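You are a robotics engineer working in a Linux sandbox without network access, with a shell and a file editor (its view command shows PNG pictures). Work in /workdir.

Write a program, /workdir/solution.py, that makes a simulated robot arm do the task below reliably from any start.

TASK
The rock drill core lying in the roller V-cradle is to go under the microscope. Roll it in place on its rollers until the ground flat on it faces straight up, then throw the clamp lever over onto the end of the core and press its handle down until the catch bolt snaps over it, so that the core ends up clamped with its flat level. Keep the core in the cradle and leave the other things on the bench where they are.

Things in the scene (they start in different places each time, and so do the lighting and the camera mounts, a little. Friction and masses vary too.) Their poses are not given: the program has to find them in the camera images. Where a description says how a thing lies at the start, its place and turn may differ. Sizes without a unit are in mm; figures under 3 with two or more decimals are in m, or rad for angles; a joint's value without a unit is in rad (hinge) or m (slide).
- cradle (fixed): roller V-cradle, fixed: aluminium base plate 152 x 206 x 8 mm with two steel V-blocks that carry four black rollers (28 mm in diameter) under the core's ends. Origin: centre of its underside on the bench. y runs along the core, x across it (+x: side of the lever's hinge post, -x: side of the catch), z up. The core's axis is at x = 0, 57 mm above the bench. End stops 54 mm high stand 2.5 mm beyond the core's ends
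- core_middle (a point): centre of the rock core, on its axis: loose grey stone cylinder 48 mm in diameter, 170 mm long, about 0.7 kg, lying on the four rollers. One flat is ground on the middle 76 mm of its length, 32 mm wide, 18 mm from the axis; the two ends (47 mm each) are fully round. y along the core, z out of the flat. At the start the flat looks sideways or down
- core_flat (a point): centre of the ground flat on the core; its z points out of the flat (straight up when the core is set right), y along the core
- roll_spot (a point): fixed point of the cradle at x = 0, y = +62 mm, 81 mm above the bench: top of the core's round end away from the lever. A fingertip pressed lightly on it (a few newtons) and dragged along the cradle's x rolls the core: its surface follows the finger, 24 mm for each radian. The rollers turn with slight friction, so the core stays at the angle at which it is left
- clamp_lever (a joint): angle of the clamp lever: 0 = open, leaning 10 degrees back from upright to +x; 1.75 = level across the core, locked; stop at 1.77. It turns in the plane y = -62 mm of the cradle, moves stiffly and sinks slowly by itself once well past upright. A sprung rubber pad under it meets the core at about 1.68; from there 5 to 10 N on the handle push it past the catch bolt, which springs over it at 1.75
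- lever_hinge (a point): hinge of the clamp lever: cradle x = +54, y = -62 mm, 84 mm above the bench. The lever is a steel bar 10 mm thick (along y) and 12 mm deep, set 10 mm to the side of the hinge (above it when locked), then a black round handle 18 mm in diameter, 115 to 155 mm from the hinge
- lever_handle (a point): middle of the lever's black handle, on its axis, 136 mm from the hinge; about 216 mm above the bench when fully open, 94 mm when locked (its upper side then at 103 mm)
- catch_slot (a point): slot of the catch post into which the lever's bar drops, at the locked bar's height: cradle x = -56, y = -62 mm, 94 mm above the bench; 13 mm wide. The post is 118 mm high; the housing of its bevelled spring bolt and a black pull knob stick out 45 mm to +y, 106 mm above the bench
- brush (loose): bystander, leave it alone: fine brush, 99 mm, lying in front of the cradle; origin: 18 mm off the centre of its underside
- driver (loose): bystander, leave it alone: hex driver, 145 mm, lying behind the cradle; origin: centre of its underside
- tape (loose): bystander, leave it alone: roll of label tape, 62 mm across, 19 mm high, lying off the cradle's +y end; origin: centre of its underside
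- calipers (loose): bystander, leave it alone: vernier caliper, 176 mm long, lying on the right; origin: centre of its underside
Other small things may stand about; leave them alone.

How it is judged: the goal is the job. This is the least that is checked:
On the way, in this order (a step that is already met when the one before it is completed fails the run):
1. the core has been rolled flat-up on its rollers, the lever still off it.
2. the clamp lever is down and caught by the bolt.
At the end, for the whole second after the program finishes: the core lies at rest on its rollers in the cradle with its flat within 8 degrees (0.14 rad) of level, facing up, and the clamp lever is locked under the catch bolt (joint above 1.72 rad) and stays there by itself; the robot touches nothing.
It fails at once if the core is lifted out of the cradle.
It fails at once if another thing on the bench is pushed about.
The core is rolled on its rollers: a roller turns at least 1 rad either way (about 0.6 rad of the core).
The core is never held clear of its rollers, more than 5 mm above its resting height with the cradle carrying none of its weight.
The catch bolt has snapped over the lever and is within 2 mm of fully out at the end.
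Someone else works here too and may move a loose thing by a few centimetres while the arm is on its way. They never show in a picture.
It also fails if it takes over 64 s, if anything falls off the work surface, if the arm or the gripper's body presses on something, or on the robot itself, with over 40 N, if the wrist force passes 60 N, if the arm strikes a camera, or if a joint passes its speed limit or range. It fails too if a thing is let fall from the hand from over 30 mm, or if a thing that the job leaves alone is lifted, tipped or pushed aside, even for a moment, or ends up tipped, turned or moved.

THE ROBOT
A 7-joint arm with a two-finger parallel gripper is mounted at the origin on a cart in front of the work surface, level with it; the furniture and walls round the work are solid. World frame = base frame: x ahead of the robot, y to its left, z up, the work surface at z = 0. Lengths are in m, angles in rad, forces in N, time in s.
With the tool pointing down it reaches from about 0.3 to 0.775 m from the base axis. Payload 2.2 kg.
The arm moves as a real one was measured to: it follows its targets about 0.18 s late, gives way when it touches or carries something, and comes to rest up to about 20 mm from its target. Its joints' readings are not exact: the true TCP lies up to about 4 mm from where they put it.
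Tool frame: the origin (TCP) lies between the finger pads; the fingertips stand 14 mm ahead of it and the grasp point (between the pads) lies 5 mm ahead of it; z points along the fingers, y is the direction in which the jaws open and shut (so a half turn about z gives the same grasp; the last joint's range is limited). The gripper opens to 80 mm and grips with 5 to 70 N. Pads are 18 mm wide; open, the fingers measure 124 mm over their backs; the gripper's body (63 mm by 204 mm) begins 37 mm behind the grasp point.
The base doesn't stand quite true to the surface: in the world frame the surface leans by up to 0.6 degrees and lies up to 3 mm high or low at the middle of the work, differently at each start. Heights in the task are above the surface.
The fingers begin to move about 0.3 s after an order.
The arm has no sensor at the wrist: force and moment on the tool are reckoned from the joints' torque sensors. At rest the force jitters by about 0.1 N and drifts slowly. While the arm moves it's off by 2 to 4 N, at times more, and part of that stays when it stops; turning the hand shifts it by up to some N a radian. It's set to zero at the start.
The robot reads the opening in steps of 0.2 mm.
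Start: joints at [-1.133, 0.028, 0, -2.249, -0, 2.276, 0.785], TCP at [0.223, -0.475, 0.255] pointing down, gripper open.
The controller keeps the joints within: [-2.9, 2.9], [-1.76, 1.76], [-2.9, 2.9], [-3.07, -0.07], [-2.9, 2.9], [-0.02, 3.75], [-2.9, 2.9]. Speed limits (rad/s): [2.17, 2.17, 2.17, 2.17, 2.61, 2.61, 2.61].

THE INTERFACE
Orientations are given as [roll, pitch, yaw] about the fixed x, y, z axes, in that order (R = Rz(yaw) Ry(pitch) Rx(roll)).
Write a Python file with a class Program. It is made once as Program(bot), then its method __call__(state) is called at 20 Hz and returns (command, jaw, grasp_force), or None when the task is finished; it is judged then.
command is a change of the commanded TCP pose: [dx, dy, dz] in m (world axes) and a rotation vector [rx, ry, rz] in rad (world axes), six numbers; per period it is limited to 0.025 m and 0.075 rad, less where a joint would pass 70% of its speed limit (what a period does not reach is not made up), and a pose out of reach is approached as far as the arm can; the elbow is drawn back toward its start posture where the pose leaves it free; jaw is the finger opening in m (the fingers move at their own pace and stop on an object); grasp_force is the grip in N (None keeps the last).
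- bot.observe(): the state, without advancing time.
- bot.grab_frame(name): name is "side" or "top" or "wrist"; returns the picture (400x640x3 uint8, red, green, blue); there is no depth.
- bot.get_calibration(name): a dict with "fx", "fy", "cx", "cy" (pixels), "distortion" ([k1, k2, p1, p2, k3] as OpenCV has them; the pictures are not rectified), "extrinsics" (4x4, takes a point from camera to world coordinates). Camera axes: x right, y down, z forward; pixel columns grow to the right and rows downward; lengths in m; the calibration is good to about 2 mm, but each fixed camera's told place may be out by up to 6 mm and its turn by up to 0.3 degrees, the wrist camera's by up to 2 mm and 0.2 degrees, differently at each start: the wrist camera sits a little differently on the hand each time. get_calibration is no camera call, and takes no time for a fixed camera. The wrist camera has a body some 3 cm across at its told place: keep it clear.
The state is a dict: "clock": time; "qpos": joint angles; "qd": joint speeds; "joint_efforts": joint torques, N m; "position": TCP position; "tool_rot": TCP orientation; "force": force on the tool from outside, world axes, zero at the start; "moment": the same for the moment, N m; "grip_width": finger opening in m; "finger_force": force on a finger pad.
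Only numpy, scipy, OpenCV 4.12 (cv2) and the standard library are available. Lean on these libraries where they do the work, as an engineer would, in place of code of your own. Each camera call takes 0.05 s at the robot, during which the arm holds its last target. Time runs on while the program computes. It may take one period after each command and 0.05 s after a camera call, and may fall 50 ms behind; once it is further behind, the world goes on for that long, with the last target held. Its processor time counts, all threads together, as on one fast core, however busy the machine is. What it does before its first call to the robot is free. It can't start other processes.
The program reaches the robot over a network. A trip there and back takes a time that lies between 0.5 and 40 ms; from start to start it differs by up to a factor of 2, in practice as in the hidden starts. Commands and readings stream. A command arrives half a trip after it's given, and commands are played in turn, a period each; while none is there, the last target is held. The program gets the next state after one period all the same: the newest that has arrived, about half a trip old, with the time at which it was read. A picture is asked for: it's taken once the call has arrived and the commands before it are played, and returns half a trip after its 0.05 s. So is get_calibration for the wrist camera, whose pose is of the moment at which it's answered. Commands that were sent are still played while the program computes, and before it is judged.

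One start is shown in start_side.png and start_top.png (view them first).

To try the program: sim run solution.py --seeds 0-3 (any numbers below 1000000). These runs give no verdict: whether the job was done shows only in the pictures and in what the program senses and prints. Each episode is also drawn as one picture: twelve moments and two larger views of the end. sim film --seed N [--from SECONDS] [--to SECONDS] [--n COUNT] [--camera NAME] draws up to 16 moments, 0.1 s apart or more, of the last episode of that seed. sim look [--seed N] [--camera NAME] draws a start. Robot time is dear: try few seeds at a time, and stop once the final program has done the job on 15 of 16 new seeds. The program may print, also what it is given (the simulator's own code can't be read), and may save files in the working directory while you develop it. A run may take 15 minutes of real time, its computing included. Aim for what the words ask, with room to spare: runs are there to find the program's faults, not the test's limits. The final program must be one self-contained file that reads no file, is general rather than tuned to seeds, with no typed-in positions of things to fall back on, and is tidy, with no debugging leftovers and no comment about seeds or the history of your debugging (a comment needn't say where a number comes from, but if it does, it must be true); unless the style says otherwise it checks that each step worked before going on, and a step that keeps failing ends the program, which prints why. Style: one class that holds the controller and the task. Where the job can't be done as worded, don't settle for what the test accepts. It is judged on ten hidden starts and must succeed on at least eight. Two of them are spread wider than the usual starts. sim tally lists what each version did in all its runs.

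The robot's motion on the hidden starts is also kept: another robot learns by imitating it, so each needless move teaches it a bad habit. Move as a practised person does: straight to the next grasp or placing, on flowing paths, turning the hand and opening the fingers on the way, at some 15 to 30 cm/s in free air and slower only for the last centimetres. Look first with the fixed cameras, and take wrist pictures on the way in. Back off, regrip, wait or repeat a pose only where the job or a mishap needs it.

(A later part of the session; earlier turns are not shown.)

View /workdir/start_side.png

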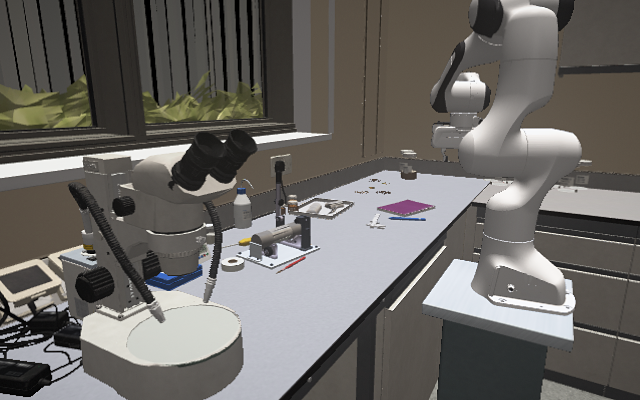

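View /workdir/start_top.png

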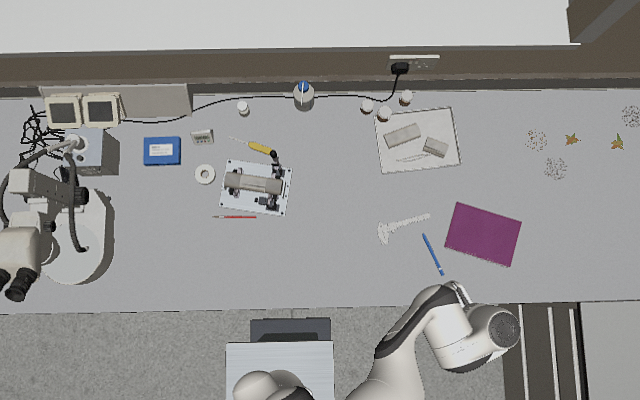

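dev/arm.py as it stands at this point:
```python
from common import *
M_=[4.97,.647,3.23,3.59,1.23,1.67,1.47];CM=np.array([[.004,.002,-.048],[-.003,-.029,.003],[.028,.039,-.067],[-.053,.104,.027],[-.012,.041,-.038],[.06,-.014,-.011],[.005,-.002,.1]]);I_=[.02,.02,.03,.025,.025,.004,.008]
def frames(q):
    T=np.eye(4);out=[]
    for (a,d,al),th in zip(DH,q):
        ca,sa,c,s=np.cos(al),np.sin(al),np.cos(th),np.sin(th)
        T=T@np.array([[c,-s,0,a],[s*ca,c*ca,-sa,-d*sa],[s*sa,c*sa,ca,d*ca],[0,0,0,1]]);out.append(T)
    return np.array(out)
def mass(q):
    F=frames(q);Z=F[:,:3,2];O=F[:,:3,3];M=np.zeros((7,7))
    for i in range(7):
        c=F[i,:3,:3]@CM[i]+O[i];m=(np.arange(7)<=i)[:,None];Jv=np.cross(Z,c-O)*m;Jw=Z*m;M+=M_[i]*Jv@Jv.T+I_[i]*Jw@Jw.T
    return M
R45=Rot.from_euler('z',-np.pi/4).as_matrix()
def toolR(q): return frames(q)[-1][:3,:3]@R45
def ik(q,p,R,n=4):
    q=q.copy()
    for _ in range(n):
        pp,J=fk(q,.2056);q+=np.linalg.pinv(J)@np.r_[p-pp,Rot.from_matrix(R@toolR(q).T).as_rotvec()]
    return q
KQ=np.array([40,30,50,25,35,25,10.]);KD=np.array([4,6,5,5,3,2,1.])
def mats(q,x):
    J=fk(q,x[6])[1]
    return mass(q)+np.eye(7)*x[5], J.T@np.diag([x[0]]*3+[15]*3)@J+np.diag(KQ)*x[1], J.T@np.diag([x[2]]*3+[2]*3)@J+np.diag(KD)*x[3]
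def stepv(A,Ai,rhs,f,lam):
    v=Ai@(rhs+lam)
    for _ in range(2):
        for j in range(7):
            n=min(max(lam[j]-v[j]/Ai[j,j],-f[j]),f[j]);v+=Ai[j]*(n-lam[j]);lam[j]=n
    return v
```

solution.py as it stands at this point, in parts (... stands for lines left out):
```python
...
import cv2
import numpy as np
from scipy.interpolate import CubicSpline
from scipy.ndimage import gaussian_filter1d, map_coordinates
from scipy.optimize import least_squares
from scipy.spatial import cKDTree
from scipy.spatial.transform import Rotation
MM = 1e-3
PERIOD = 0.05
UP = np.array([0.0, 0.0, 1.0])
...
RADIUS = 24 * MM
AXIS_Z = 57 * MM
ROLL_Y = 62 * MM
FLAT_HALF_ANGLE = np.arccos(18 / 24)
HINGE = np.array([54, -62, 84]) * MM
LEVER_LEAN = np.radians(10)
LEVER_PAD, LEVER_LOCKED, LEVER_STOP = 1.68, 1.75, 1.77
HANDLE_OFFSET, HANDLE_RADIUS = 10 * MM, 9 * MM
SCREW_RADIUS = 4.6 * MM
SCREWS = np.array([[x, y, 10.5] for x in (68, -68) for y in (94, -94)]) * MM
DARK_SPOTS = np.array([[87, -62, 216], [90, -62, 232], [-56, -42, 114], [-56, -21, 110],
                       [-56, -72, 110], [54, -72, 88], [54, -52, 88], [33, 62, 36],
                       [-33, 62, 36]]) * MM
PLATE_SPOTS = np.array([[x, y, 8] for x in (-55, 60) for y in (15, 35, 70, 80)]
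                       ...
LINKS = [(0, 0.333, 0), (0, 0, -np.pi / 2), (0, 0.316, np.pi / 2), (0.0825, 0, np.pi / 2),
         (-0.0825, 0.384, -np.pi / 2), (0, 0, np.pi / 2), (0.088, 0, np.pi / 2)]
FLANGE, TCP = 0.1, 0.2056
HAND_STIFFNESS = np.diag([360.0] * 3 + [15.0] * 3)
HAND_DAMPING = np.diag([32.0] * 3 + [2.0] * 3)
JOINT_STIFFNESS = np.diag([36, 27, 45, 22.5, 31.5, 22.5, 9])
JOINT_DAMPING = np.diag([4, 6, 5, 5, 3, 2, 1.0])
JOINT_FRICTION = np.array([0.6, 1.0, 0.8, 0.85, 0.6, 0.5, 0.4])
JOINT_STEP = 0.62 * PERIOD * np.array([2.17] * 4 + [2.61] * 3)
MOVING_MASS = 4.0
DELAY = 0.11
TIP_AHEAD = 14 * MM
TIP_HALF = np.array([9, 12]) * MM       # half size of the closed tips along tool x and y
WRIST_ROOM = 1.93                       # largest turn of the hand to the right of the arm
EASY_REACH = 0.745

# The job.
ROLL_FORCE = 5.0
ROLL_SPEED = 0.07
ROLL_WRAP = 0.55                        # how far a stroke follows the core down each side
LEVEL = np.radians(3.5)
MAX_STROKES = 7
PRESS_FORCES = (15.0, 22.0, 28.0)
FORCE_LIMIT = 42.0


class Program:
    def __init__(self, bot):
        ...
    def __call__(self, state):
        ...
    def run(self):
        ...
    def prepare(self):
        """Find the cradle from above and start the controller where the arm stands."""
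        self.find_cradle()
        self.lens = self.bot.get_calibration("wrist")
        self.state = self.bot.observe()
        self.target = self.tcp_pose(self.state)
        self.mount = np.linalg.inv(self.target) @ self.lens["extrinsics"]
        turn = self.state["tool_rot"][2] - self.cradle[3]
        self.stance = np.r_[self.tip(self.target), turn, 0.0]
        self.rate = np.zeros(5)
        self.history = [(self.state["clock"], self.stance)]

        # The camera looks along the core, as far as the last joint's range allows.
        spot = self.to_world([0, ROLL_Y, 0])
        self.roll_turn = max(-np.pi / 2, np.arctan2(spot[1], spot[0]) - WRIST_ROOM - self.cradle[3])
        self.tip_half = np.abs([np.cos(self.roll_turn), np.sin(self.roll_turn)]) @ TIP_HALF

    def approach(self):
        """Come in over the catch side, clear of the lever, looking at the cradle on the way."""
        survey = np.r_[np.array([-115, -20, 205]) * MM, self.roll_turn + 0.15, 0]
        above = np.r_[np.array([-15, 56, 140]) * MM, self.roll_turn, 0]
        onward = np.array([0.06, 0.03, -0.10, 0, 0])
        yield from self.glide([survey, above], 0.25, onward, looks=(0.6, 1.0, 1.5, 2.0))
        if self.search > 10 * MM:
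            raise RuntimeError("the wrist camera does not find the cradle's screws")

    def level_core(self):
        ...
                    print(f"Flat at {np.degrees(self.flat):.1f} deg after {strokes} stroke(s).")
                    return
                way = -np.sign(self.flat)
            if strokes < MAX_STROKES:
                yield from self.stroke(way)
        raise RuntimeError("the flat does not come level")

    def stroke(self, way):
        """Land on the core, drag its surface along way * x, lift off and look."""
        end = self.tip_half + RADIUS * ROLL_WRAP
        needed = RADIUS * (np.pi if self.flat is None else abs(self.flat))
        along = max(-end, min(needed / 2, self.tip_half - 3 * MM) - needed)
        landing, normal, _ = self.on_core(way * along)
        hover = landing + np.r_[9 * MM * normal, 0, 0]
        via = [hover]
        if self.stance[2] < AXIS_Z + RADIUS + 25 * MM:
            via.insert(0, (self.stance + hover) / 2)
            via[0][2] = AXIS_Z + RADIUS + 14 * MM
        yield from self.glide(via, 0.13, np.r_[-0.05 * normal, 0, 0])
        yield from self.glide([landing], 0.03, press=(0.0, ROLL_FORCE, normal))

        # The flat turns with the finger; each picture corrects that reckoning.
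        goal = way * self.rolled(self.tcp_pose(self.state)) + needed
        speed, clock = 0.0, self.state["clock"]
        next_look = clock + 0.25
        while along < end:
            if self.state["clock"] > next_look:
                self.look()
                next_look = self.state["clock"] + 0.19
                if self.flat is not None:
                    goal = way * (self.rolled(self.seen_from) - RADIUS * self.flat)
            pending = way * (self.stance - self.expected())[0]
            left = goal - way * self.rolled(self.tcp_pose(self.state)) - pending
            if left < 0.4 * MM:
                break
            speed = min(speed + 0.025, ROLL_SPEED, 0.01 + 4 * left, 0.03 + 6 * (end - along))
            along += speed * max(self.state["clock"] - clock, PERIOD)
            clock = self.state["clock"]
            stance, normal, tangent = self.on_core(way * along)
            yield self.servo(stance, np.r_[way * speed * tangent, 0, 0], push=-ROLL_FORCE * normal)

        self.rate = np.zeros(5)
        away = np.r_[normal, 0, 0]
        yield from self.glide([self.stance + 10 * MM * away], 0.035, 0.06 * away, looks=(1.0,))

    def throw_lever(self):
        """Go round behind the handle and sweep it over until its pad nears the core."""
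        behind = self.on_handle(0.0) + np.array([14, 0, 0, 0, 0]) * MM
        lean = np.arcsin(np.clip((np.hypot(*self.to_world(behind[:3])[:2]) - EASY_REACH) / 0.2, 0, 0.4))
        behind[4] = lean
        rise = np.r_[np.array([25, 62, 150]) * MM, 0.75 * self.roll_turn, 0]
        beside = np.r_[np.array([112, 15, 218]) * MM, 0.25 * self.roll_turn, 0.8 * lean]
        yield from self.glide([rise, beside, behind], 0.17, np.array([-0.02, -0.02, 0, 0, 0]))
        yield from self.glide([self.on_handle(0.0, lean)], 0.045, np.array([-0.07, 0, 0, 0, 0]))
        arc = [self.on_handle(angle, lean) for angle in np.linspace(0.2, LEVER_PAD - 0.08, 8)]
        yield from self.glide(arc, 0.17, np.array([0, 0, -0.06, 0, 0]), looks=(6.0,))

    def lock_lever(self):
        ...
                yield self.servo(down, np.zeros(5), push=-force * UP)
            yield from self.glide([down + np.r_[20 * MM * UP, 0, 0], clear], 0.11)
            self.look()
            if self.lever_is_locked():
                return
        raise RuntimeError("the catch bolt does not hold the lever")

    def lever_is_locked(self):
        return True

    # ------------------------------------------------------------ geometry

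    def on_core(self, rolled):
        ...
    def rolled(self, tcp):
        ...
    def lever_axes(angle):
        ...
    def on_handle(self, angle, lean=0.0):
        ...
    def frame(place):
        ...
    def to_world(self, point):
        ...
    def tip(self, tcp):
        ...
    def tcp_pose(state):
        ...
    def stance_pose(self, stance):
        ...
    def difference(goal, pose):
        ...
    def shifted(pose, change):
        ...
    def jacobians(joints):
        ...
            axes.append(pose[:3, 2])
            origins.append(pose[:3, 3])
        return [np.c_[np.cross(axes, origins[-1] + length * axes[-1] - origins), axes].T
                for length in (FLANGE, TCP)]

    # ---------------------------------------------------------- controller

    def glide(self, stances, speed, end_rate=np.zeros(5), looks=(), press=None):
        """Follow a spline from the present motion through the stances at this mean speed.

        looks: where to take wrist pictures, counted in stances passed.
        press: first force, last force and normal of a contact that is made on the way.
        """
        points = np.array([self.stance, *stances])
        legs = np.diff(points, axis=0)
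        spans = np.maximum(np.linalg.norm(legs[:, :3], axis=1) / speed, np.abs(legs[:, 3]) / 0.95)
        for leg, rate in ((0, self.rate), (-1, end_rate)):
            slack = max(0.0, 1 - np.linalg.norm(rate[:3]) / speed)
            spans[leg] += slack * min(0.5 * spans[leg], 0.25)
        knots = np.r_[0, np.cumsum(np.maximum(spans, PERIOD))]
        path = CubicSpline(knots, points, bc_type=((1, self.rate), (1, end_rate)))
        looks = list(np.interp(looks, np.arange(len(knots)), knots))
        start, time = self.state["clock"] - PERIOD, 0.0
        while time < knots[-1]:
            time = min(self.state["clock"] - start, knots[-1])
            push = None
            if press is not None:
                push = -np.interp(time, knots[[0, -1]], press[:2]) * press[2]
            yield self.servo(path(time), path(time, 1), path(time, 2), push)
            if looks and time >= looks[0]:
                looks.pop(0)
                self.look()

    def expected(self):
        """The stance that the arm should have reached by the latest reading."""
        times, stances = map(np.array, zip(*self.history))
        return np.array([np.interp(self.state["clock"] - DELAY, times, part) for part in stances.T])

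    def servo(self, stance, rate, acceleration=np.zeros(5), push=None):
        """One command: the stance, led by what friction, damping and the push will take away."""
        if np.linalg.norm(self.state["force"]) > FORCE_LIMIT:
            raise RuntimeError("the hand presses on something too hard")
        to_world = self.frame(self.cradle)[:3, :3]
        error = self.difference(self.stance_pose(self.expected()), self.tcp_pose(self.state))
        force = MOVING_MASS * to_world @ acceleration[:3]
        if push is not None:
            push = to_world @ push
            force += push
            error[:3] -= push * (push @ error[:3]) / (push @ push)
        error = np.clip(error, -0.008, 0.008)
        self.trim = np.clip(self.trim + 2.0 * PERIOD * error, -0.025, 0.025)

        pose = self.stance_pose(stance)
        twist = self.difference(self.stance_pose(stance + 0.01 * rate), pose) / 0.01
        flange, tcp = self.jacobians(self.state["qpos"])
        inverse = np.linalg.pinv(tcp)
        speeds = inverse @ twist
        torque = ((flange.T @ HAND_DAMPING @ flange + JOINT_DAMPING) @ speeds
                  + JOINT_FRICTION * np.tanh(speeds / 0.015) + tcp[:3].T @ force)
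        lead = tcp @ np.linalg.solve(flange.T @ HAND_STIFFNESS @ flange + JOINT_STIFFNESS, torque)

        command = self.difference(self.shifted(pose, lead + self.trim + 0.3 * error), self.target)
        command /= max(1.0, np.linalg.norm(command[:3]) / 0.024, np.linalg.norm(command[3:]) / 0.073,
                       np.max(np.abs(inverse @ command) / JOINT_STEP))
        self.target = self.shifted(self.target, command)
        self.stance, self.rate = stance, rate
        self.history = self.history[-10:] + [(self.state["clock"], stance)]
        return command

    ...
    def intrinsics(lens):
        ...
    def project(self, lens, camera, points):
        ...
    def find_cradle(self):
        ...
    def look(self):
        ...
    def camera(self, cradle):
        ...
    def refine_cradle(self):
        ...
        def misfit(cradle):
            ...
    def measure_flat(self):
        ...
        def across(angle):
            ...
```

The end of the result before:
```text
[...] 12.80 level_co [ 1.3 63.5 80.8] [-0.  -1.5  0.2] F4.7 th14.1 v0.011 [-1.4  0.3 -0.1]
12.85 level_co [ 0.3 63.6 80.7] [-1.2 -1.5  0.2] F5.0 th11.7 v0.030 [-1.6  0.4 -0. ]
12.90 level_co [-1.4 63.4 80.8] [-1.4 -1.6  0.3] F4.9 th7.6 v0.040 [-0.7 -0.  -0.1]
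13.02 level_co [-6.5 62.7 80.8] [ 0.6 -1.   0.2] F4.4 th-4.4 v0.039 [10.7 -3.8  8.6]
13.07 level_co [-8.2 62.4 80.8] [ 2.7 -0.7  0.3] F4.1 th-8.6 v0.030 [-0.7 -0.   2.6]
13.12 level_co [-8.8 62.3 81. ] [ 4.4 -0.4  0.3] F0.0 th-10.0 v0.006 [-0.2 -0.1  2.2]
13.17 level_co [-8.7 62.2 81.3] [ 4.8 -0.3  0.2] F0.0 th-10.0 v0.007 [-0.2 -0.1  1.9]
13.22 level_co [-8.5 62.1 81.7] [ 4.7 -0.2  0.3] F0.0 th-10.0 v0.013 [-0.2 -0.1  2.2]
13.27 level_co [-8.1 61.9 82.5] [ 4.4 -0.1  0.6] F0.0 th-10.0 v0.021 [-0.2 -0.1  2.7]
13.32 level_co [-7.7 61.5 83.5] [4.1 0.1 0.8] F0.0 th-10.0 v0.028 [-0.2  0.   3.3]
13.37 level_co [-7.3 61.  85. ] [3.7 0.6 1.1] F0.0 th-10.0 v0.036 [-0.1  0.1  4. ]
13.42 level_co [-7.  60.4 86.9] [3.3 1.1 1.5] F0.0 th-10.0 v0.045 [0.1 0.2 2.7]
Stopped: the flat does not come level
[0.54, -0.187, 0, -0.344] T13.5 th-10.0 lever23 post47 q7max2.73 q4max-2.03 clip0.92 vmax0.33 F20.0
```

```bash
cd /workdir; python - <<'E'
import sys;sys.path.insert(0,'dev')
from arm import *
X=np.load('dev/arm.npy')
for q in ([0,.2,0,-2.4,0,2.6,2.3],[0,.55,0,-1.9,0,2.45,2.3],[0,.7,0,-1.2,0,1.9,.8]):
    M,K,D=mats(np.array(q),X);p,J=fk(q,.2056);Ji=np.linalg.pinv(J);print(p);print(M.round(2));print((Ji.T@M@Ji)[:3,:3].round(1))
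E
python - <<'E'
import re
s=open('solution.py').read()
a=s.index('    def stroke(self');b=s.index('    def throw_lever')
s=s[:a]+'''    def stroke(self, way):
        """Land on the core, drag its surface along way * x, lift off and look."""
        end = self.tip_half + RADIUS * ROLL_WRAP
        needed = RADIUS * (np.pi if self.flat is None else abs(self.flat))
        along = max(-end, min(needed / 2, self.tip_half - 3 * MM) - needed)
        landing, normal, _ = self.on_core(way * along)
        via = [landing + np.r_[8 * MM * normal, 0, 0]]
        if self.stance[2] < AXIS_Z + RADIUS + 25 * MM and abs(landing[0] - self.stance[0]) > 25 * MM:
            via.insert(0, (self.stance + via[0]) / 2)
            via[0][2] = AXIS_Z + RADIUS + 15 * MM
        yield from self.glide(via + [landing], [0.1] * len(via) + [0.04], np.r_[-0.015 * normal, 0, 0])
        for share in (0.4, 0.7, 1.0, 1.0):
            yield self.servo(landing, np.zeros(5), -share * ROLL_FORCE * normal)

        # The flat turns with the finger; each picture corrects that reckoning.
        goal = way * self.rolled(self.tcp_pose(self.state)) + needed
        speed, clock = 0.0, self.state["clock"] - PERIOD
        next_look = clock + 0.35
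        while along < end:
            left = goal - way * self.rolled(self.tcp_pose(self.state))
            if left < COAST * way * self.velocity()[0] + 0.2 * MM:
                break
            will_look = self.state["clock"] > next_look and left > 7 * MM
            ahead = min(left - DELAY * speed, goal - along + 2 * MM) - 2.5 * MM
            speed = min(speed + 0.012, ROLL_SPEED, CREEP + 3 * max(ahead, 0), 0.025 + 4 * (end - along))
            now = self.state["clock"] + will_look * PICTURE_GAP / 2
            along, clock = along + speed * (now - clock), now
            stance, normal, tangent = self.on_core(way * along)
            yield self.servo(stance, np.r_[way * speed * tangent, 0, 0], -ROLL_FORCE * normal, now)
            if will_look:
                self.look()
                next_look = self.state["clock"] + 0.25
                if self.flat is not None:
                    goal = way * (self.rolled(self.seen_from) - RADIUS * self.flat)

        away = np.r_[normal, 0, 0]
        self.rate = 0.02 * away
        yield from self.glide([self.stance + 10 * MM * away], [0.04], 0.05 * away)
        self.look()

'''+s[b:]
a=s.index('    def glide(self');b=s.index('    def expected')
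s=s[:a]+'''    def glide(self, stances, speeds, end_rate=np.zeros(5), looks=(), push=None):
        """Follow a spline from the present motion through the stances at these mean speeds.

        looks: where to take wrist pictures, counted in stances passed.
        push: a force to build up on the way.
        """
        points = np.array([self.stance, *stances])
        legs = np.diff(points, axis=0)
        spans = np.maximum(np.linalg.norm(legs[:, :3], axis=1) / speeds, np.abs(legs[:, 3]) / 0.9)
        knots = np.r_[0, np.cumsum(np.maximum(spans, 2 * PERIOD))]
        knots *= np.ceil(knots[-1] / PERIOD) * PERIOD / knots[-1]
        path = CubicSpline(knots, points, bc_type=((1, self.rate), (1, end_rate)))
        looks = list(np.interp(looks, np.arange(len(knots)), knots))
        start, time = self.history[-1][0], 0.0
        while time < knots[-1] - 0.4 * PERIOD:
            will_look = bool(looks) and self.state["clock"] - start >= looks[0]
            now = self.state["clock"] + will_look * PICTURE_GAP / 2
            time = min(now - start, knots[-1])
            yield self.servo(path(time), path(time, 1), None if push is None else push * time / knots[-1], now)
            if will_look:
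                looks.pop(0)
                self.look()

    def velocity(self):
        """The TCP's measured velocity in the cradle's frame."""
        return self.jacobians(self.state["qpos"])[1][:3] @ self.state["qd"] @ self.frame(self.cradle)[:3, :3]

'''+s[b:]
s=s.replace("def servo(self, stance, rate, acceleration=np.zeros(5), push=None):","def servo(self, stance, rate, push=None, time=None):")
s=s.replace("        force = MOVING_MASS * to_world @ acceleration[:3]\n","""        time = self.state["clock"] if time is None else time
        acceleration = (rate - self.rate)[:3] / max(time - self.history[-1][0], PERIOD)
        force = to_world @ (MOVING_MASS * np.clip(acceleration, -1, 1))
""")
s=s.replace('[(self.state["clock"], stance)]\n        return','[(time, stance)]\n        return')
s=s.replace('self.history = [(self.state["clock"], self.stance)]','self.history = [(self.state["clock"] - PERIOD, self.stance)]')
s=s.replace("MOVING_MASS = 4.0","MOVING_MASS = np.array([7.0, 4.5, 4.5])\nPICTURE_GAP = 0.07\nKI, KP = 1.5, 0.2").replace("2.0 * PERIOD * error","KI * PERIOD * error").replace("0.3 * error","KP * error")
s=s.replace("ROLL_WRAP =","CREEP = 0.012\nCOAST = 0.12\nROLL_WRAP =")
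s=s.replace("self.glide([survey, above], 0.25, onward, looks=(0.6, 1.0, 1.5, 2.0))","self.glide([survey, above], [0.22, 0.2], onward, looks=(0.85, 1.3))\n        self.look()")
s=s.replace("onward = np.array([0.06, 0.03, -0.10, 0, 0])","onward = np.array([0.05, 0.025, -0.09, 0, 0])")
a=s.index('        yield from self.glide([rise');b=s.index('    def lever_is_locked')
s=s[:a]+'''        yield from self.glide([rise, beside, behind], [0.15, 0.2, 0.15], np.array([-0.03, -0.03, 0, 0, 0]))
        arc = [self.on_handle(angle, lean) for angle in np.linspace(0, LEVER_PAD - 0.08, 9)]
        speeds = [0.055, 0.11, 0.16] + [0.19] * 4 + [0.16, 0.11]
        yield from self.glide(arc, speeds, np.array([0, 0, -0.07, 0, 0]), looks=(6.0,))

    def lock_lever(self):
        """Press the handle to its stop, lift off and see that the bolt holds it."""
        down = self.on_handle(LEVER_STOP)
        clear = down + np.array([35, 0, 55, 0, 0]) * MM
        for force in PRESS_FORCES:
            yield from self.glide([down], [0.045], push=-force * UP)
            for _ in range(7):
                yield self.servo(down, np.zeros(5), -force * UP)
            yield from self.glide([down + np.r_[20 * MM * UP, 0, 0], clear], [0.07, 0.1])
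            self.look()
            if self.lever_is_locked():
                return
        raise RuntimeError("the catch bolt does not hold the lever")

'''+s[b:]
open('solution.py','w').write(s)
E
cd dev; sed -i 's/1.13,True/2.5,True/' off.py; python off.py | cut -c1-110 | awk 'NR>36 && (NR<150 || NR%2==0)'
```

```text
[ 0.5003 -0.      0.1342]
[[ 1.34 -0.01  1.2  -0.01 -0.09  0.   -0.01]
 [-0.01  1.7  -0.01 -0.79 -0.01 -0.14  0.  ]
 [ 1.2  -0.01  1.19 -0.01 -0.09  0.   -0.01]
 [-0.01 -0.79 -0.01  1.03  0.02  0.15 -0.  ]
 [-0.09 -0.01 -0.09  0.02  0.07 -0.    0.01]
 [ 0.   -0.14  0.    0.15 -0.    0.07 -0.  ]
 [-0.01  0.   -0.01 -0.    0.01 -0.    0.04]]
[[ 8.2 -0.1 -3.3]
 [-0.1  5.1  0. ]
 [-3.3  0.   8.7]]
[ 0.6319 -0.      0.1105]
[[ 2.2  -0.01  1.72 -0.01 -0.08  0.   -0.01]
 [-0.01  2.44 -0.02 -1.16 -0.02 -0.17  0.  ]
 [ 1.72 -0.02  1.51 -0.   -0.05  0.   -0.01]
 [-0.01 -1.16 -0.    1.04  0.02  0.16 -0.  ]
 [-0.08 -0.02 -0.05  0.02  0.07 -0.    0.01]
 [ 0.   -0.17  0.    0.16 -0.    0.07 -0.  ]
 [-0.01  0.   -0.01 -0.    0.01 -0.    0.04]]
[[ 8.6 -0.1 -2.8]
 [-0.1  5.4  0. ]
 [-2.8  0.   7.5]]
[0.7447 0.     0.2699]
[[ 2.96 -0.01  1.76 -0.    0.04  0.   -0.01]
 [-0.01  3.25 -0.03 -1.55 -0.04 -0.18 -0.  ]
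 [ 1.76 -0.03  1.19  0.01  0.06  0.   -0.01]
 [-0.   -1.55  0.01  1.02  0.02  0.15 -0.  ]
 [ 0.04 -0.04  0.06  0.02  0.07  0.    0.  ]
 [ 0.   -0.18  0.    0.15  0.    0.07 -0.  ]
 [-0.01 -0.   -0.01 -0.    0.   -0.    0.04]]
[[17.3 -0.1 -1.6]
 [-0.1  5.2 -0. ]
 [-1.6 -0.   5.4]]
1.92 approach [-91.5   8.3 195.2] [ 4.6  2.4 -4. ] F0.0 th143.2 v0.284 [16.5  4.8 -8.9]
2.04 approach [-68.6  29.1 182.2] [ 2.5 -2.1 -2.6] F0.0 th143.2 v0.277 [13.7  3.  -8.7]
2.09 approach [-59.9  36.7 176. ] [ 1.2 -4.  -1.5] F0.0 th143.2 v0.239 [ 5.7 -1.9 -5.2]
2.14 approach [-52.2  42.6 170.1] [ 0.9 -5.6 -0.1] F0.0 th143.2 v0.219 [ 5.8  0.6 -4.7]
2.19 approach [-44.6  47.4 164.3] [ 1.2 -6.3  1. ] F0.0 th143.2 v0.204 [ 4.8  0.4 -4.5]
2.24 approach [-37.4  50.9 158.7] [ 1.1 -6.4  1.9] F0.0 th143.2 v0.188 [ 3.5  0.3 -4.3]
2.29 approach [-30.7  53.4 153.1] [ 0.8 -5.9  2.7] F0.0 th143.2 v0.173 [ 2.2  0.4 -4.1]
2.34 approach [-24.8  55.4 147.7] [ 0.4 -5.   3.4] F0.0 th143.2 v0.157 [ 0.8  0.4 -3.9]
2.39 approach [-19.7  56.9 142.4] [ 0.  -4.1  4. ] F0.0 th143.2 v0.140 [-0.8  0.5 -3.6]
2.51 level_co [-12.1  59.3 130.6] [-0.7 -2.6  5.2] F0.0 th143.2 v0.096 [18.9 -2.8 -7.6]
2.56 level_co [-10.9  60.1 126.6] [ 0.4 -2.3  5.4] F0.0 th143.2 v0.074 [ 3.9 -0.7 -4.4]
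2.61 level_co [ -8.2  60.6 123.7] [ 2.4 -1.9  4.8] F0.0 th143.2 v0.100 [ 4.3 -1.  -4.2]
2.66 level_co [ -3.3  61.2 121.4] [ 3.1 -1.5  3.1] F0.0 th143.2 v0.117 [ 3.9 -1.  -4.3]
2.71 level_co [  2.2  62.2 119.1] [ 2.  -1.5  1. ] F0.0 th143.2 v0.122 [ 3.1 -1.  -4.3]
2.76 level_co [  7.5  63.1 116.3] [ 0.7 -1.8 -0.9] F0.0 th143.2 v0.122 [ 2.5 -1.  -4.2]
2.81 level_co [ 12.5  64.  113. ] [-0.6 -2.3 -2.3] F0.0 th143.2 v0.120 [ 1.9 -0.9 -4. ]
2.86 level_co [ 16.9  64.7 109.1] [-1.5 -2.8 -3. ] F0.0 th143.2 v0.117 [ 1.4 -0.8 -3.7]
2.91 level_co [ 20.7  65.1 104.7] [-2.1 -3.2 -2.9] F0.0 th143.2 v0.114 [ 0.7 -0.7 -3.4]
2.96 level_co [ 23.7  65.2 100.1] [-2.3 -3.4 -2.3] F0.0 th143.2 v0.109 [-0.  -0.4 -2.9]
3.01 level_co [26.1 65.1 95.3] [-2.1 -3.3 -1.2] F0.0 th143.2 v0.102 [-0.8 -0.1 -2.4]
3.06 level_co [27.9 64.8 90.8] [-1.8 -3.1  0.1] F0.0 th143.2 v0.094 [-1.7  0.2 -2. ]
3.11 level_co [29.2 64.4 86.5] [-1.5 -2.7  1.4] F0.0 th143.2 v0.083 [-3.3  0.8 -1.6]
3.16 level_co [29.8 63.9 82.7] [-1.3 -2.3  2.7] F0.0 th143.2 v0.072 [-9.8  2.6 -1.4]
3.21 level_co [29.7 63.5 79.3] [-1.2 -1.9  3.7] F0.0 th143.2 v0.061 [-0.9 -0.3  0.9]
3.26 level_co [29.1 63.2 76.6] [-1.1 -1.5  4.5] F0.0 th143.2 v0.049 [-0.6 -0.9  3.4]
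3.31 level_co [28.2 63.  74.7] [-1.5 -1.2  4.9] F1.0 th143.2 v0.022 [ 2.2 -0.7  1.8]
3.36 level_co [28.7 63.1 74.2] [-1.8 -1.   5. ] F1.2 th144.9 v0.011 [ 1.8  0.1 -1.4]
3.41 level_co [29.  63.4 74. ] [-3.6 -1.1  4. ] F0.0 th145.6 v0.009 [-2.   0.9  0.9]
3.46 level_co [29.2 63.7 74. ] [-4.4 -1.4  3.6] F0.0 th145.6 v0.003 [-5.7  2.  -6. ]
3.51 level_co [29.2 63.7 74. ] [-4.7 -1.7  3.5] F0.0 th145.6 v0.001 [-2.8  0.9 -2.9]
3.56 level_co [29.  63.7 73.8] [-4.7 -1.7  3.5] F2.7 th145.6 v0.004 [-0.4  0.   0.2]
3.61 level_co [28.9 63.7 73.8] [-4.4 -1.7  3.7] F3.5 th145.6 v0.000 [-9.9  3.2  4.9]
3.66 level_co [28.9 63.7 73.7] [-4.4 -1.7  3.7] F3.8 th145.6 v0.001 [-2.7  1.4  1.4]
3.71 level_co [28.6 63.7 73.9] [-4.8 -1.7  4. ] F5.8 th144.8 v0.018 [-3.6  1.3  1.1]
3.76 level_co [27.6 63.3 74.8] [-5.4 -1.7  4.3] F6.0 th141.5 v0.040 [-4.2  1.5  0.6]
3.81 level_co [25.8 62.8 76.3] [-5.8 -1.3  4. ] F5.8 th135.8 v0.059 [-4.4  1.5 -0.1]
3.86 level_co [23.  62.2 78. ] [-6.  -0.7  3.3] F5.6 th127.8 v0.076 [-3.4  0.9 -0.8]
3.91 level_co [19.2 61.7 79.6] [-5.9 -0.2  2.3] F5.2 th117.9 v0.091 [ 0.  -0.1  2.1]
3.96 level_co [14.5 61.2 80.7] [-5.4  0.3  1.2] F4.3 th106.3 v0.104 [-5.7  2.2  0.4]
4.08 level_co [ 2.2 60.7 80.8] [-1.6  1.3  0.2] F4.9 th76.9 v0.096 [-4.8  2.1  0.2]
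4.13 level_co [-2.3 60.7 80.8] [-0.2  1.3  0.2] F4.3 th66.1 v0.082 [-3.   1.2  0.1]
4.18 level_co [-6.2 60.7 80.8] [0.7 1.3 0.2] F4.2 th56.9 v0.075 [-0.6  0.3  0.5]
4.23 level_co [-9.8 60.9 80.8] [1.1 1.3 0.2] F4.4 th48.2 v0.070 [ 0.4 -0.2  0.2]
4.28 level_co [-13.1  61.1  80.8] [1.4 1.  0.2] F3.6 th40.3 v0.061 [-0.6 -0.3 -1.5]
4.33 level_co [-16.1  61.1  80.5] [1.8 0.9 0.2] F2.2 th33.2 v0.055 [ 0.4 -0.8 -0.2]
4.38 level_co [-18.5  60.9  79.9] [2.2 0.9 0.4] F3.1 th27.1 v0.047 [-0.9 -0.3 -0.9]
4.50 level_co [-22.7  61.   78.3] [2.9 1.2 1.2] F3.5 th16.3 v0.031 [ 3.6 -0.8  0.9]
4.55 level_co [-24.   61.2  77.6] [3.1 1.  1.5] F3.4 th12.8 v0.026 [-2.6  0.9 -1.6]
4.60 level_co [-24.7  61.4  77.1] [3.5 0.8 1.9] F4.2 th10.7 v0.009 [ 2.2 -0.5  0.5]
4.65 level_co [-25.1  61.4  76.9] [3.3 0.6 2. ] F4.4 th9.7 v0.008 [-0.7  0.4 -0.8]
4.70 level_co [-25.3  61.4  76.7] [2.9 0.6 1.9] F4.4 th9.1 v0.001 [ 0.2  0.  -0.3]
4.75 level_co [-25.3  61.4  76.7] [2.4 0.6 1.7] F4.5 th9.1 v0.000 [-0.1  0.1 -0.4]
4.80 level_co [-25.2  61.5  76.7] [1.9 0.6 1.4] F4.6 th9.1 v0.001 [-0.2  0.1 -0.4]
4.85 level_co [-25.2  61.5  76.7] [1.3 0.5 1.1] F4.9 th9.2 v0.001 [-8.8  2.5 16.1]
4.90 level_co [-25.3  61.5  76.7] [0.8 0.5 0.8] F5.1 th9.0 v0.004 [-1.6  0.4  2.3]
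4.95 level_co [-25.6  61.8  77. ] [0.2 0.5 1.6] F0.0 th8.8 v0.025 [-1.5  0.5  2.6]
5.00 level_co [-26.2  62.4  78.4] [-0.3  0.2  2.6] F0.0 th8.8 v0.042 [-1.4  0.4  2.6]
5.05 level_co [-27.   62.8  80.6] [-0.8 -0.5  2.9] F0.0 th8.8 v0.054 [-1.3  0.3  2.3]
5.17 level_co [-29.5  62.6  87.7] [-0.8 -0.8  1.7] F0.0 th8.8 v0.066 [20.3 -4.8  1.9]
5.22 level_co [-30.5  62.2  90.6] [ 2.9 -0.5  1.5] F0.0 th8.8 v0.057 [16.  -5.1 -4.3]
5.27 level_co [-29.9  61.9  93.4] [ 6.4 -0.2  1.5] F0.0 th8.8 v0.066 [ 11.3  -4.1 -12.2]
5.32 level_co [-27.   61.6  96. ] [10.8  0.1  1.1] F0.0 th8.8 v0.096 [ 2.2 -0.3 -4.1]
5.37 level_co [-22.2  61.2  98.3] [13.7  0.5 -0.4] F0.0 th8.8 v0.124 [ 1.1 -0.8 -2.6]
5.42 level_co [-15.6  61.3  99.3] [14.2  0.8 -3.3] F0.0 th8.8 v0.139 [ 0.8  0.4 -2.7]
5.47 level_co [-9.  62.  98.5] [12.1  0.7 -6.2] F0.0 th8.8 v0.133 [-2.4  0.3 -0.6]
5.52 level_co [-3.1 63.1 96. ] [ 8.9 -0.1 -7.9] F0.0 th8.8 v0.118 [-3.9  0.5 -0.8]
5.57 level_co [ 0.3 63.7 91.9] [ 5.  -1.2 -7.9] F0.0 th8.8 v0.099 [-1.1 -0.5  0.1]
5.62 level_co [ 1.1 63.8 87.1] [ 2.5 -1.8 -6.1] F0.0 th8.8 v0.095 [ 2.9 -1.4  1.4]
5.67 level_co [ 0.9 63.4 82.7] [ 1.5 -1.8 -3.3] F0.0 th8.8 v0.079 [ 6.  -1.8  0.6]
5.72 level_co [ 2.  63.  80.3] [ 1.1 -1.4 -0.4] F13.8 th11.2 v0.056 [-7.7  2.1  3.7]
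5.77 level_co [ 3.9 62.5 81. ] [-0.4 -1.   0.8] F0.0 th15.6 v0.022 [-2.3  0.9 -5.5]
5.82 level_co [ 4.3 62.1 81.2] [-2.1 -0.4 -0. ] F0.0 th15.6 v0.001 [-1.5  0.7 -2.9]
5.87 level_co [ 4.3 62.2 81.1] [-2.5 -0.1 -0.2] F0.0 th15.6 v0.007 [-0.2  0.1 -0. ]
5.92 level_co [ 4.1 62.2 80.8] [-2.4 -0.2 -0.1] F3.9 th15.4 v0.001 [-10.3   3.2   1.9]
5.97 level_co [ 4.1 62.2 80.8] [-2.3 -0.2  0.2] F4.0 th15.4 v0.000 [ 2.6 -1.   1.3]
6.02 level_co [ 4.  62.2 80.7] [-2.8 -0.2  0.2] F5.6 th15.0 v0.009 [-0.8  0.3  0. ]
6.07 level_co [ 3.5 62.2 80.7] [-3.1 -0.2  0.3] F5.3 th14.0 v0.008 [-0.9  0.3  0. ]
6.12 level_co [ 3.1 62.2 80.8] [-3.3 -0.2  0.3] F4.8 th12.9 v0.011 [-0.8  0.3  0. ]
6.17 level_co [ 2.5 62.2 80.7] [-3.5 -0.2  0.2] F5.0 th11.5 v0.012 [-0.8  0.3  0. ]
6.22 level_co [ 1.8 62.2 80.7] [-3.5 -0.2  0.3] F5.0 th9.9 v0.015 [-0.8  0.3  0. ]
6.27 level_co [ 1.1 62.1 80.7] [-3.4 -0.2  0.3] F5.0 th8.1 v0.016 [ 3.9 -2.1 18. ]
6.32 level_co [ 0.2 62.1 80.8] [-3.2 -0.1  0.3] F4.8 th6.1 v0.015 [-0.9  0.2  2.3]
6.37 level_co [-0.3 62.1 81.2] [-2.5 -0.1  1.3] F0.0 th5.1 v0.018 [-0.5  0.1  2.7]
6.42 level_co [-0.3 62.1 82.5] [-2.1 -0.1  2.5] F0.0 th5.1 v0.037 [-0.4  0.1  2.8]
6.47 level_co [ 0.  62.  84.6] [-2.1 -0.1  3.1] F0.0 th5.1 v0.051 [-0.3  0.1  2.5]
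6.59 level_co [ 0.7 61.4 91.8] [-2.5  0.4  1.9] F0.0 th5.1 v0.064 [ 13.1  -2.7 -19.1]
6.64 level_co [ 1.  61.  94.8] [-1.1  0.7 -2.6] F0.0 th5.1 v0.055 [ -1.4   1.5 -10.2]
6.69 level_co [ 1.6 60.7 96.4] [ 0.3  1.  -6.8] F0.0 th5.1 v0.002 [-3.1  0.5 -0.7]
6.74 level_co [ 1.2 60.6 95.3] [  0.4   1.3 -10.5] F0.0 th5.1 v0.052 [ 3.7 -1.4  1.2]
6.79 level_co [ 0.3 60.5 92.3] [  0.7   1.4 -11.4] F0.0 th5.1 v0.073 [ 6.2 -1.7  0.3]
6.84 level_co [-0.1 60.8 88.5] [  1.1   1.5 -10. ] F0.0 th5.1 v0.076 [-7.5  2.2  4. ]
6.89 level_co [-0.3 61.5 84.9] [ 1.2  1.1 -7. ] F0.0 th5.1 v0.070 [-1.8  0.7 -5.5]
6.94 level_co [-1.3 62.  81.8] [ 1.4  0.4 -3.5] F0.0 th5.1 v0.058 [-0.9  0.3 -2.9]
6.99 level_co [-1.7 62.3 80.4] [ 2.5 -0.1 -0.5] F11.0 th5.2 v0.015 [ 0.3 -0.2  0. ]
7.04 level_co [-1.2 62.2 80.8] [ 2.8 -0.3  0.5] F4.0 th6.4 v0.002 [-10.   3.   2.]
7.09 level_co [-1.2 62.2 80.8] [ 2.3 -0.2  0.2] F3.9 th6.5 v0.000 [ 2.8 -1.1  1.2]
7.14 level_co [-1.3 62.3 80.8] [ 1.8 -0.2  0.2] F4.8 th6.3 v0.004 [-0.5  0.2  0. ]
7.19 level_co [-1.3 62.3 80.7] [ 1.3 -0.3  0.3] F5.0 th6.3 v0.004 [-0.6  0.2  0. ]
7.24 level_co [-1.2 62.3 80.8] [ 0.7 -0.3  0.2] F4.3 th6.6 v0.002 [-0.7  0.2 -0. ]
7.29 level_co [-1.1 62.4 80.8] [-0.  -0.4  0.2] F4.8 th6.7 v0.003 [-0.7  0.2 -0. ]
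7.34 level_co [-1.  62.6 80.7] [-0.7 -0.5  0.2] F5.3 th6.9 v0.003 [-0.8  0.2  0. ]
7.39 level_co [-1.  62.7 80.7] [-1.4 -0.6  0.3] F5.4 th6.9 v0.003 [-0.8  0.2  0. ]
7.44 level_co [-1.2 62.8 80.7] [-2.  -0.7  0.3] F5.5 th6.6 v0.005 [-0.8  0.2  0. ]
7.49 level_co [-1.5 62.9 80.7] [-2.4 -0.8  0.3] F5.5 th5.8 v0.009 [-0.8  0.2  0. ]
7.54 level_co [-2.  63.  80.7] [-2.7 -0.9  0.3] F5.5 th4.6 v0.012 [-0.8  0.2  0. ]
7.59 level_co [-2.6 63.  80.7] [-2.7 -1.   0.3] F5.5 th3.1 v0.014 [-0.8  0.2  0. ]
7.64 level_co [-3.4 63.  80.7] [-2.7 -1.   0.3] F5.5 th1.3 v0.015 [ 4.  -2.2 18. ]
7.69 level_co [-4.2 62.9 80.7] [-2.6 -1.   0.3] F5.4 th-0.6 v0.017 [-0.9  0.1  2.3]
7.74 level_co [-4.7 62.6 81.1] [-1.9 -0.8  1.3] F0.0 th-1.7 v0.016 [-0.5  0.1  2.7]
7.79 level_co [-4.6 62.3 82.2] [-1.4 -0.5  2.5] F0.0 th-1.7 v0.033 [-0.3  0.1  2.8]
7.84 level_co [-4.3 61.8 84.1] [-1.5 -0.2  3.3] F0.0 th-1.7 v0.046 [-0.3  0.1  2.6]
Flat at -1.7 deg after 3 stroke(s).
7.96 throw_le [-3.7 60.7 90.6] [-2.   0.9  3.9] F0.0 th-1.7 v0.060 [12.6 -3.8 13.4]
8.01 throw_le [-3.5 60.4 93.5] [-1.   1.3  5.1] F0.0 th-1.7 v0.057 [ 7.7 -2.2 10.3]
8.11 throw_le [ -1.4  60.9 101.4] [1.9 1.5 9. ] F0.0 th-1.7 v0.126 [ 5.6 -1.6  9. ]
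8.21 throw_le [  6.4  61.5 116.4] [ 4.   0.7 11.4] F0.0 th-1.7 v0.211 [ 5.9 -1.9  8.5]
8.31 throw_le [ 18.   61.3 136.3] [3.1 0.5 9. ] F0.0 th-1.7 v0.242 [ 8.9 -1.4  1.5]
8.41 throw_le [ 30.4  60.5 156.9] [1.4 1.1 3.9] F0.0 th-1.7 v0.233 [ 5.6 -3.3  5.2]
8.51 throw_le [ 42.7  60.  174.7] [ 0.1  1.8 -1.7] F0.0 th-1.7 v0.195 [ 5.1 -2.7  4.3]
8.61 throw_le [ 54.2  60.5 187.7] [-0.5  1.1 -4.8] F0.0 th-1.7 v0.152 [ 4.5 -3.5  3.5]
8.71 throw_le [ 64.7  60.7 196.5] [-0.1 -0.9 -4.9] F0.0 th-1.7 v0.128 [ 3.8 -4.5  3. ]
8.81 throw_le [ 75.3  58.6 202.7] [ 0.4 -2.8 -3.4] F0.0 th-1.7 v0.123 [ 2.9 -5.5  2.5]
8.91 throw_le [ 85.7  53.6 207.5] [ 0.4 -3.5 -1.6] F0.0 th-1.7 v0.129 [ 1.8 -6.5  2. ]
9.01 throw_le [ 95.6  45.7 211.5] [-0.1 -3.4 -0.2] F0.0 th-1.7 v0.138 [ 0.5 -7.6  1.4]
9.11 throw_le [104.5  35.1 214.9] [-0.7 -3.1  0.3] F0.0 th-1.7 v0.148 [-0.9 -8.8  0.7]
9.21 throw_le [111.8  21.7 217.7] [-1.1 -2.9  0.1] F0.0 th-1.7 v0.164 [-2.1 -9.6  0.2]
9.31 throw_le [117.3   5.2 219.4] [-1.4 -3.1 -0.4] F0.0 th-1.7 v0.186 [-2.4 -8.3 -0.1]
9.41 throw_le [121.1 -13.5 220. ] [-1.4 -3.1 -0.9] F0.0 th-1.7 v0.194 [-2.7 -6.9 -0.2]
9.51 throw_le [123.3 -32.4 219.6] [-1.4 -2.6 -1. ] F0.0 th-1.7 v0.182 [-2.7 -4.2 -0.2]
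9.61 throw_le [124.  -49.1 218.5] [-1.5 -1.4 -0.7] F0.0 th-1.7 v0.147 [-5.7  0.4  3.5]
9.71 throw_le [122.6 -61.2 217.5] [-1.7  0.5  0. ] F0.0 th-1.7 v0.091 [-1.9 -0.6  0.7]
9.81 throw_le [119.8 -65.6 217.9] [-1.   2.7 -0. ] F0.0 th-1.7 v0.031 [-3.3  2.1  0.4]
9.91 throw_le [116.2 -65.8 217.8] [-1.8  2.8 -0.7] F0.0 th-1.7 v0.046 [-4.7  1.4  1.3]
10.01 throw_le [110.8 -64.  217.6] [-2.8  2.3 -0.5] F0.0 th-1.7 v0.069 [-6.   0.8  2.3]
10.11 throw_le [103.4 -62.1 219. ] [-3.8  1.   0.1] F0.0 th-1.7 v0.089 [-7.2  2.4  1.3]
10.21 throw_le [ 93.6 -61.7 222.5] [-4.5  0.1  0.1] F0.0 th-1.7 v0.120 [-8.4  3.2  0.4]
10.31 throw_le [ 81.  -61.8 226.4] [-4.7 -0.2 -0.6] F0.0 th-1.7 v0.145 [-9.2  3.2 -0.4]
10.41 throw_le [ 65.5 -61.8 228.8] [-4.6 -0.2 -1.7] F0.0 th-1.7 v0.167 [-9.9  3.3 -1.6]
10.51 throw_le [ 47.8 -61.5 229.1] [-4.3 -0.4 -2.6] F0.0 th-1.7 v0.186 [-8.2  2.9 -2.5]
10.61 throw_le [ 28.7 -61.2 226.9] [-3.9 -0.7 -3.3] F0.0 th-1.7 v0.194 [-7.1  2.4 -3.8]
10.71 throw_le [  9.9 -61.2 222.3] [-3.4 -0.9 -3.9] F0.0 th-1.7 v0.191 [-7.3  2.4 -5.1]
10.81 throw_le [ -8.1 -61.5 215. ] [-2.6 -0.6 -4.4] F0.0 th-1.7 v0.196 [-6.7  2.3 -6.4]
10.91 throw_le [-25.3 -61.8 205.2] [-1.5 -0.3 -4.3] F0.0 th-1.7 v0.200 [ -9.    3.4 -12.1]
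11.08 throw_le [-52.6 -62.  182.6] [ 1.1  0.1 -3. ] F0.0 th-1.7 v0.193 [-1.3 -1.3 -7. ]
11.18 throw_le [-63.9 -61.7 170. ] [ 2.5 -0.3 -2.8] F0.0 th-1.7 v0.154 [-1.7  2.6 -7. ]
11.28 throw_le [-72.3 -63.6 157.9] [ 2.5  0.8 -3.5] F0.0 th-1.7 v0.145 [-2.   1.2 -5.5]
11.38 throw_le [-79.  -64.6 145.1] [ 2.3  2.4 -3.2] F0.0 th-1.7 v0.141 [ 0.3  0.4 -4. ]
11.48 throw_le [-83.7 -64.2 133. ] [ 2.1  2.5 -1.5] F0.0 th-1.7 v0.116 [ 2.4 -0.5 -2.4]
11.58 lock_lev [-85.2 -63.1 123.2] [1.9 1.6 0.4] F0.0 th-1.7 v0.083 [-8.9  3.7 -8.6]
11.68 lock_lev [-86.3 -61.7 115.4] [1.8 0.3 3. ] F0.0 th-1.7 v0.086 [-2.   1.  -4.4]
11.78 lock_lev [-89.1 -61.1 107.3] [ 3.6 -0.7  4.4] F0.0 th-1.7 v0.086 [-1.3  0.7 -3.7]
11.88 lock_lev [-91.9 -60.4  99.1] [ 5.1 -1.2  6.9] F0.0 th-1.7 v0.087 [-1.   0.6 -2.9]
11.98 lock_lev [-94.9 -59.7  91.3] [ 6.6 -2.  10.3] F0.0 th-1.7 v0.080 [-0.5  0.3 -2.1]
12.08 lock_lev [-97.7 -59.1  84.5] [ 8.2 -2.6 14.1] F0.0 th-1.7 v0.064 [ 0.1 -0.6 -0.2]
12.18 lock_lev [-99.5 -58.8  79.6] [ 9.5 -3.1 18.1] F0.0 th-1.7 v0.041 [-1.2  0.4 -1.6]
12.28 lock_lev [-100.6  -58.1   77.4] [10.9 -3.6 21.2] F0.0 th-1.7 v0.011 [ 0.6 -0.6  0.1]
12.38 lock_lev [-100.7  -57.9   77.1] [11.3 -4.1 22.1] F0.0 th-1.7 v0.000 [ 0.6 -0.6  0. ]
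12.48 lock_lev [-100.7  -57.9   77.1] [11.3 -4.1 22.1] F0.0 th-1.7 v0.000 [ 0.6 -0.5 -0. ]
12.58 lock_lev [-100.6  -57.9   77.2] [11.3 -4.1 22.1] F0.0 th-1.7 v0.007 [ 1.1 -3.6 19.7]
12.68 lock_lev [-96.9 -59.3  81.6] [ 9.3 -3.6 23.8] F0.0 th-1.7 v0.142 [ 2.8 -1.   6.5]
12.78 lock_lev [-88.5 -62.9  97.7] [ 1.3 -1.  19.6] F0.0 th-1.7 v0.212 [ 7.1 -2.2  6. ]
12.88 lock_lev [-78.9 -67.4 116.9] [-5.9  3.5 10.7] F0.0 th-1.7 v0.221 [ 3.2 -0.1  4. ]
12.98 lock_lev [-68.4 -68.8 134.3] [-10.6   6.7   2.2] F0.0 th-1.7 v0.177 [ 8.1  2.5 -3.9]
13.08 lock_lev [-60.3 -67.1 146.2] [-11.2   6.2  -3.2] F0.0 th-1.7 v0.111 [ 1.3 -0.1  0.6]
13.18 lock_lev [-54.9 -65.2 152.2] [-8.6  4.  -3.7] F0.0 th-1.7 v0.055 [-1.5 -0.8 -1.1]
13.28 lock_lev [-52.2 -64.1 153.8] [-5.   2.6 -1.6] F0.0 th-1.7 v0.014 [-9.6  2.5 -0.2]
```

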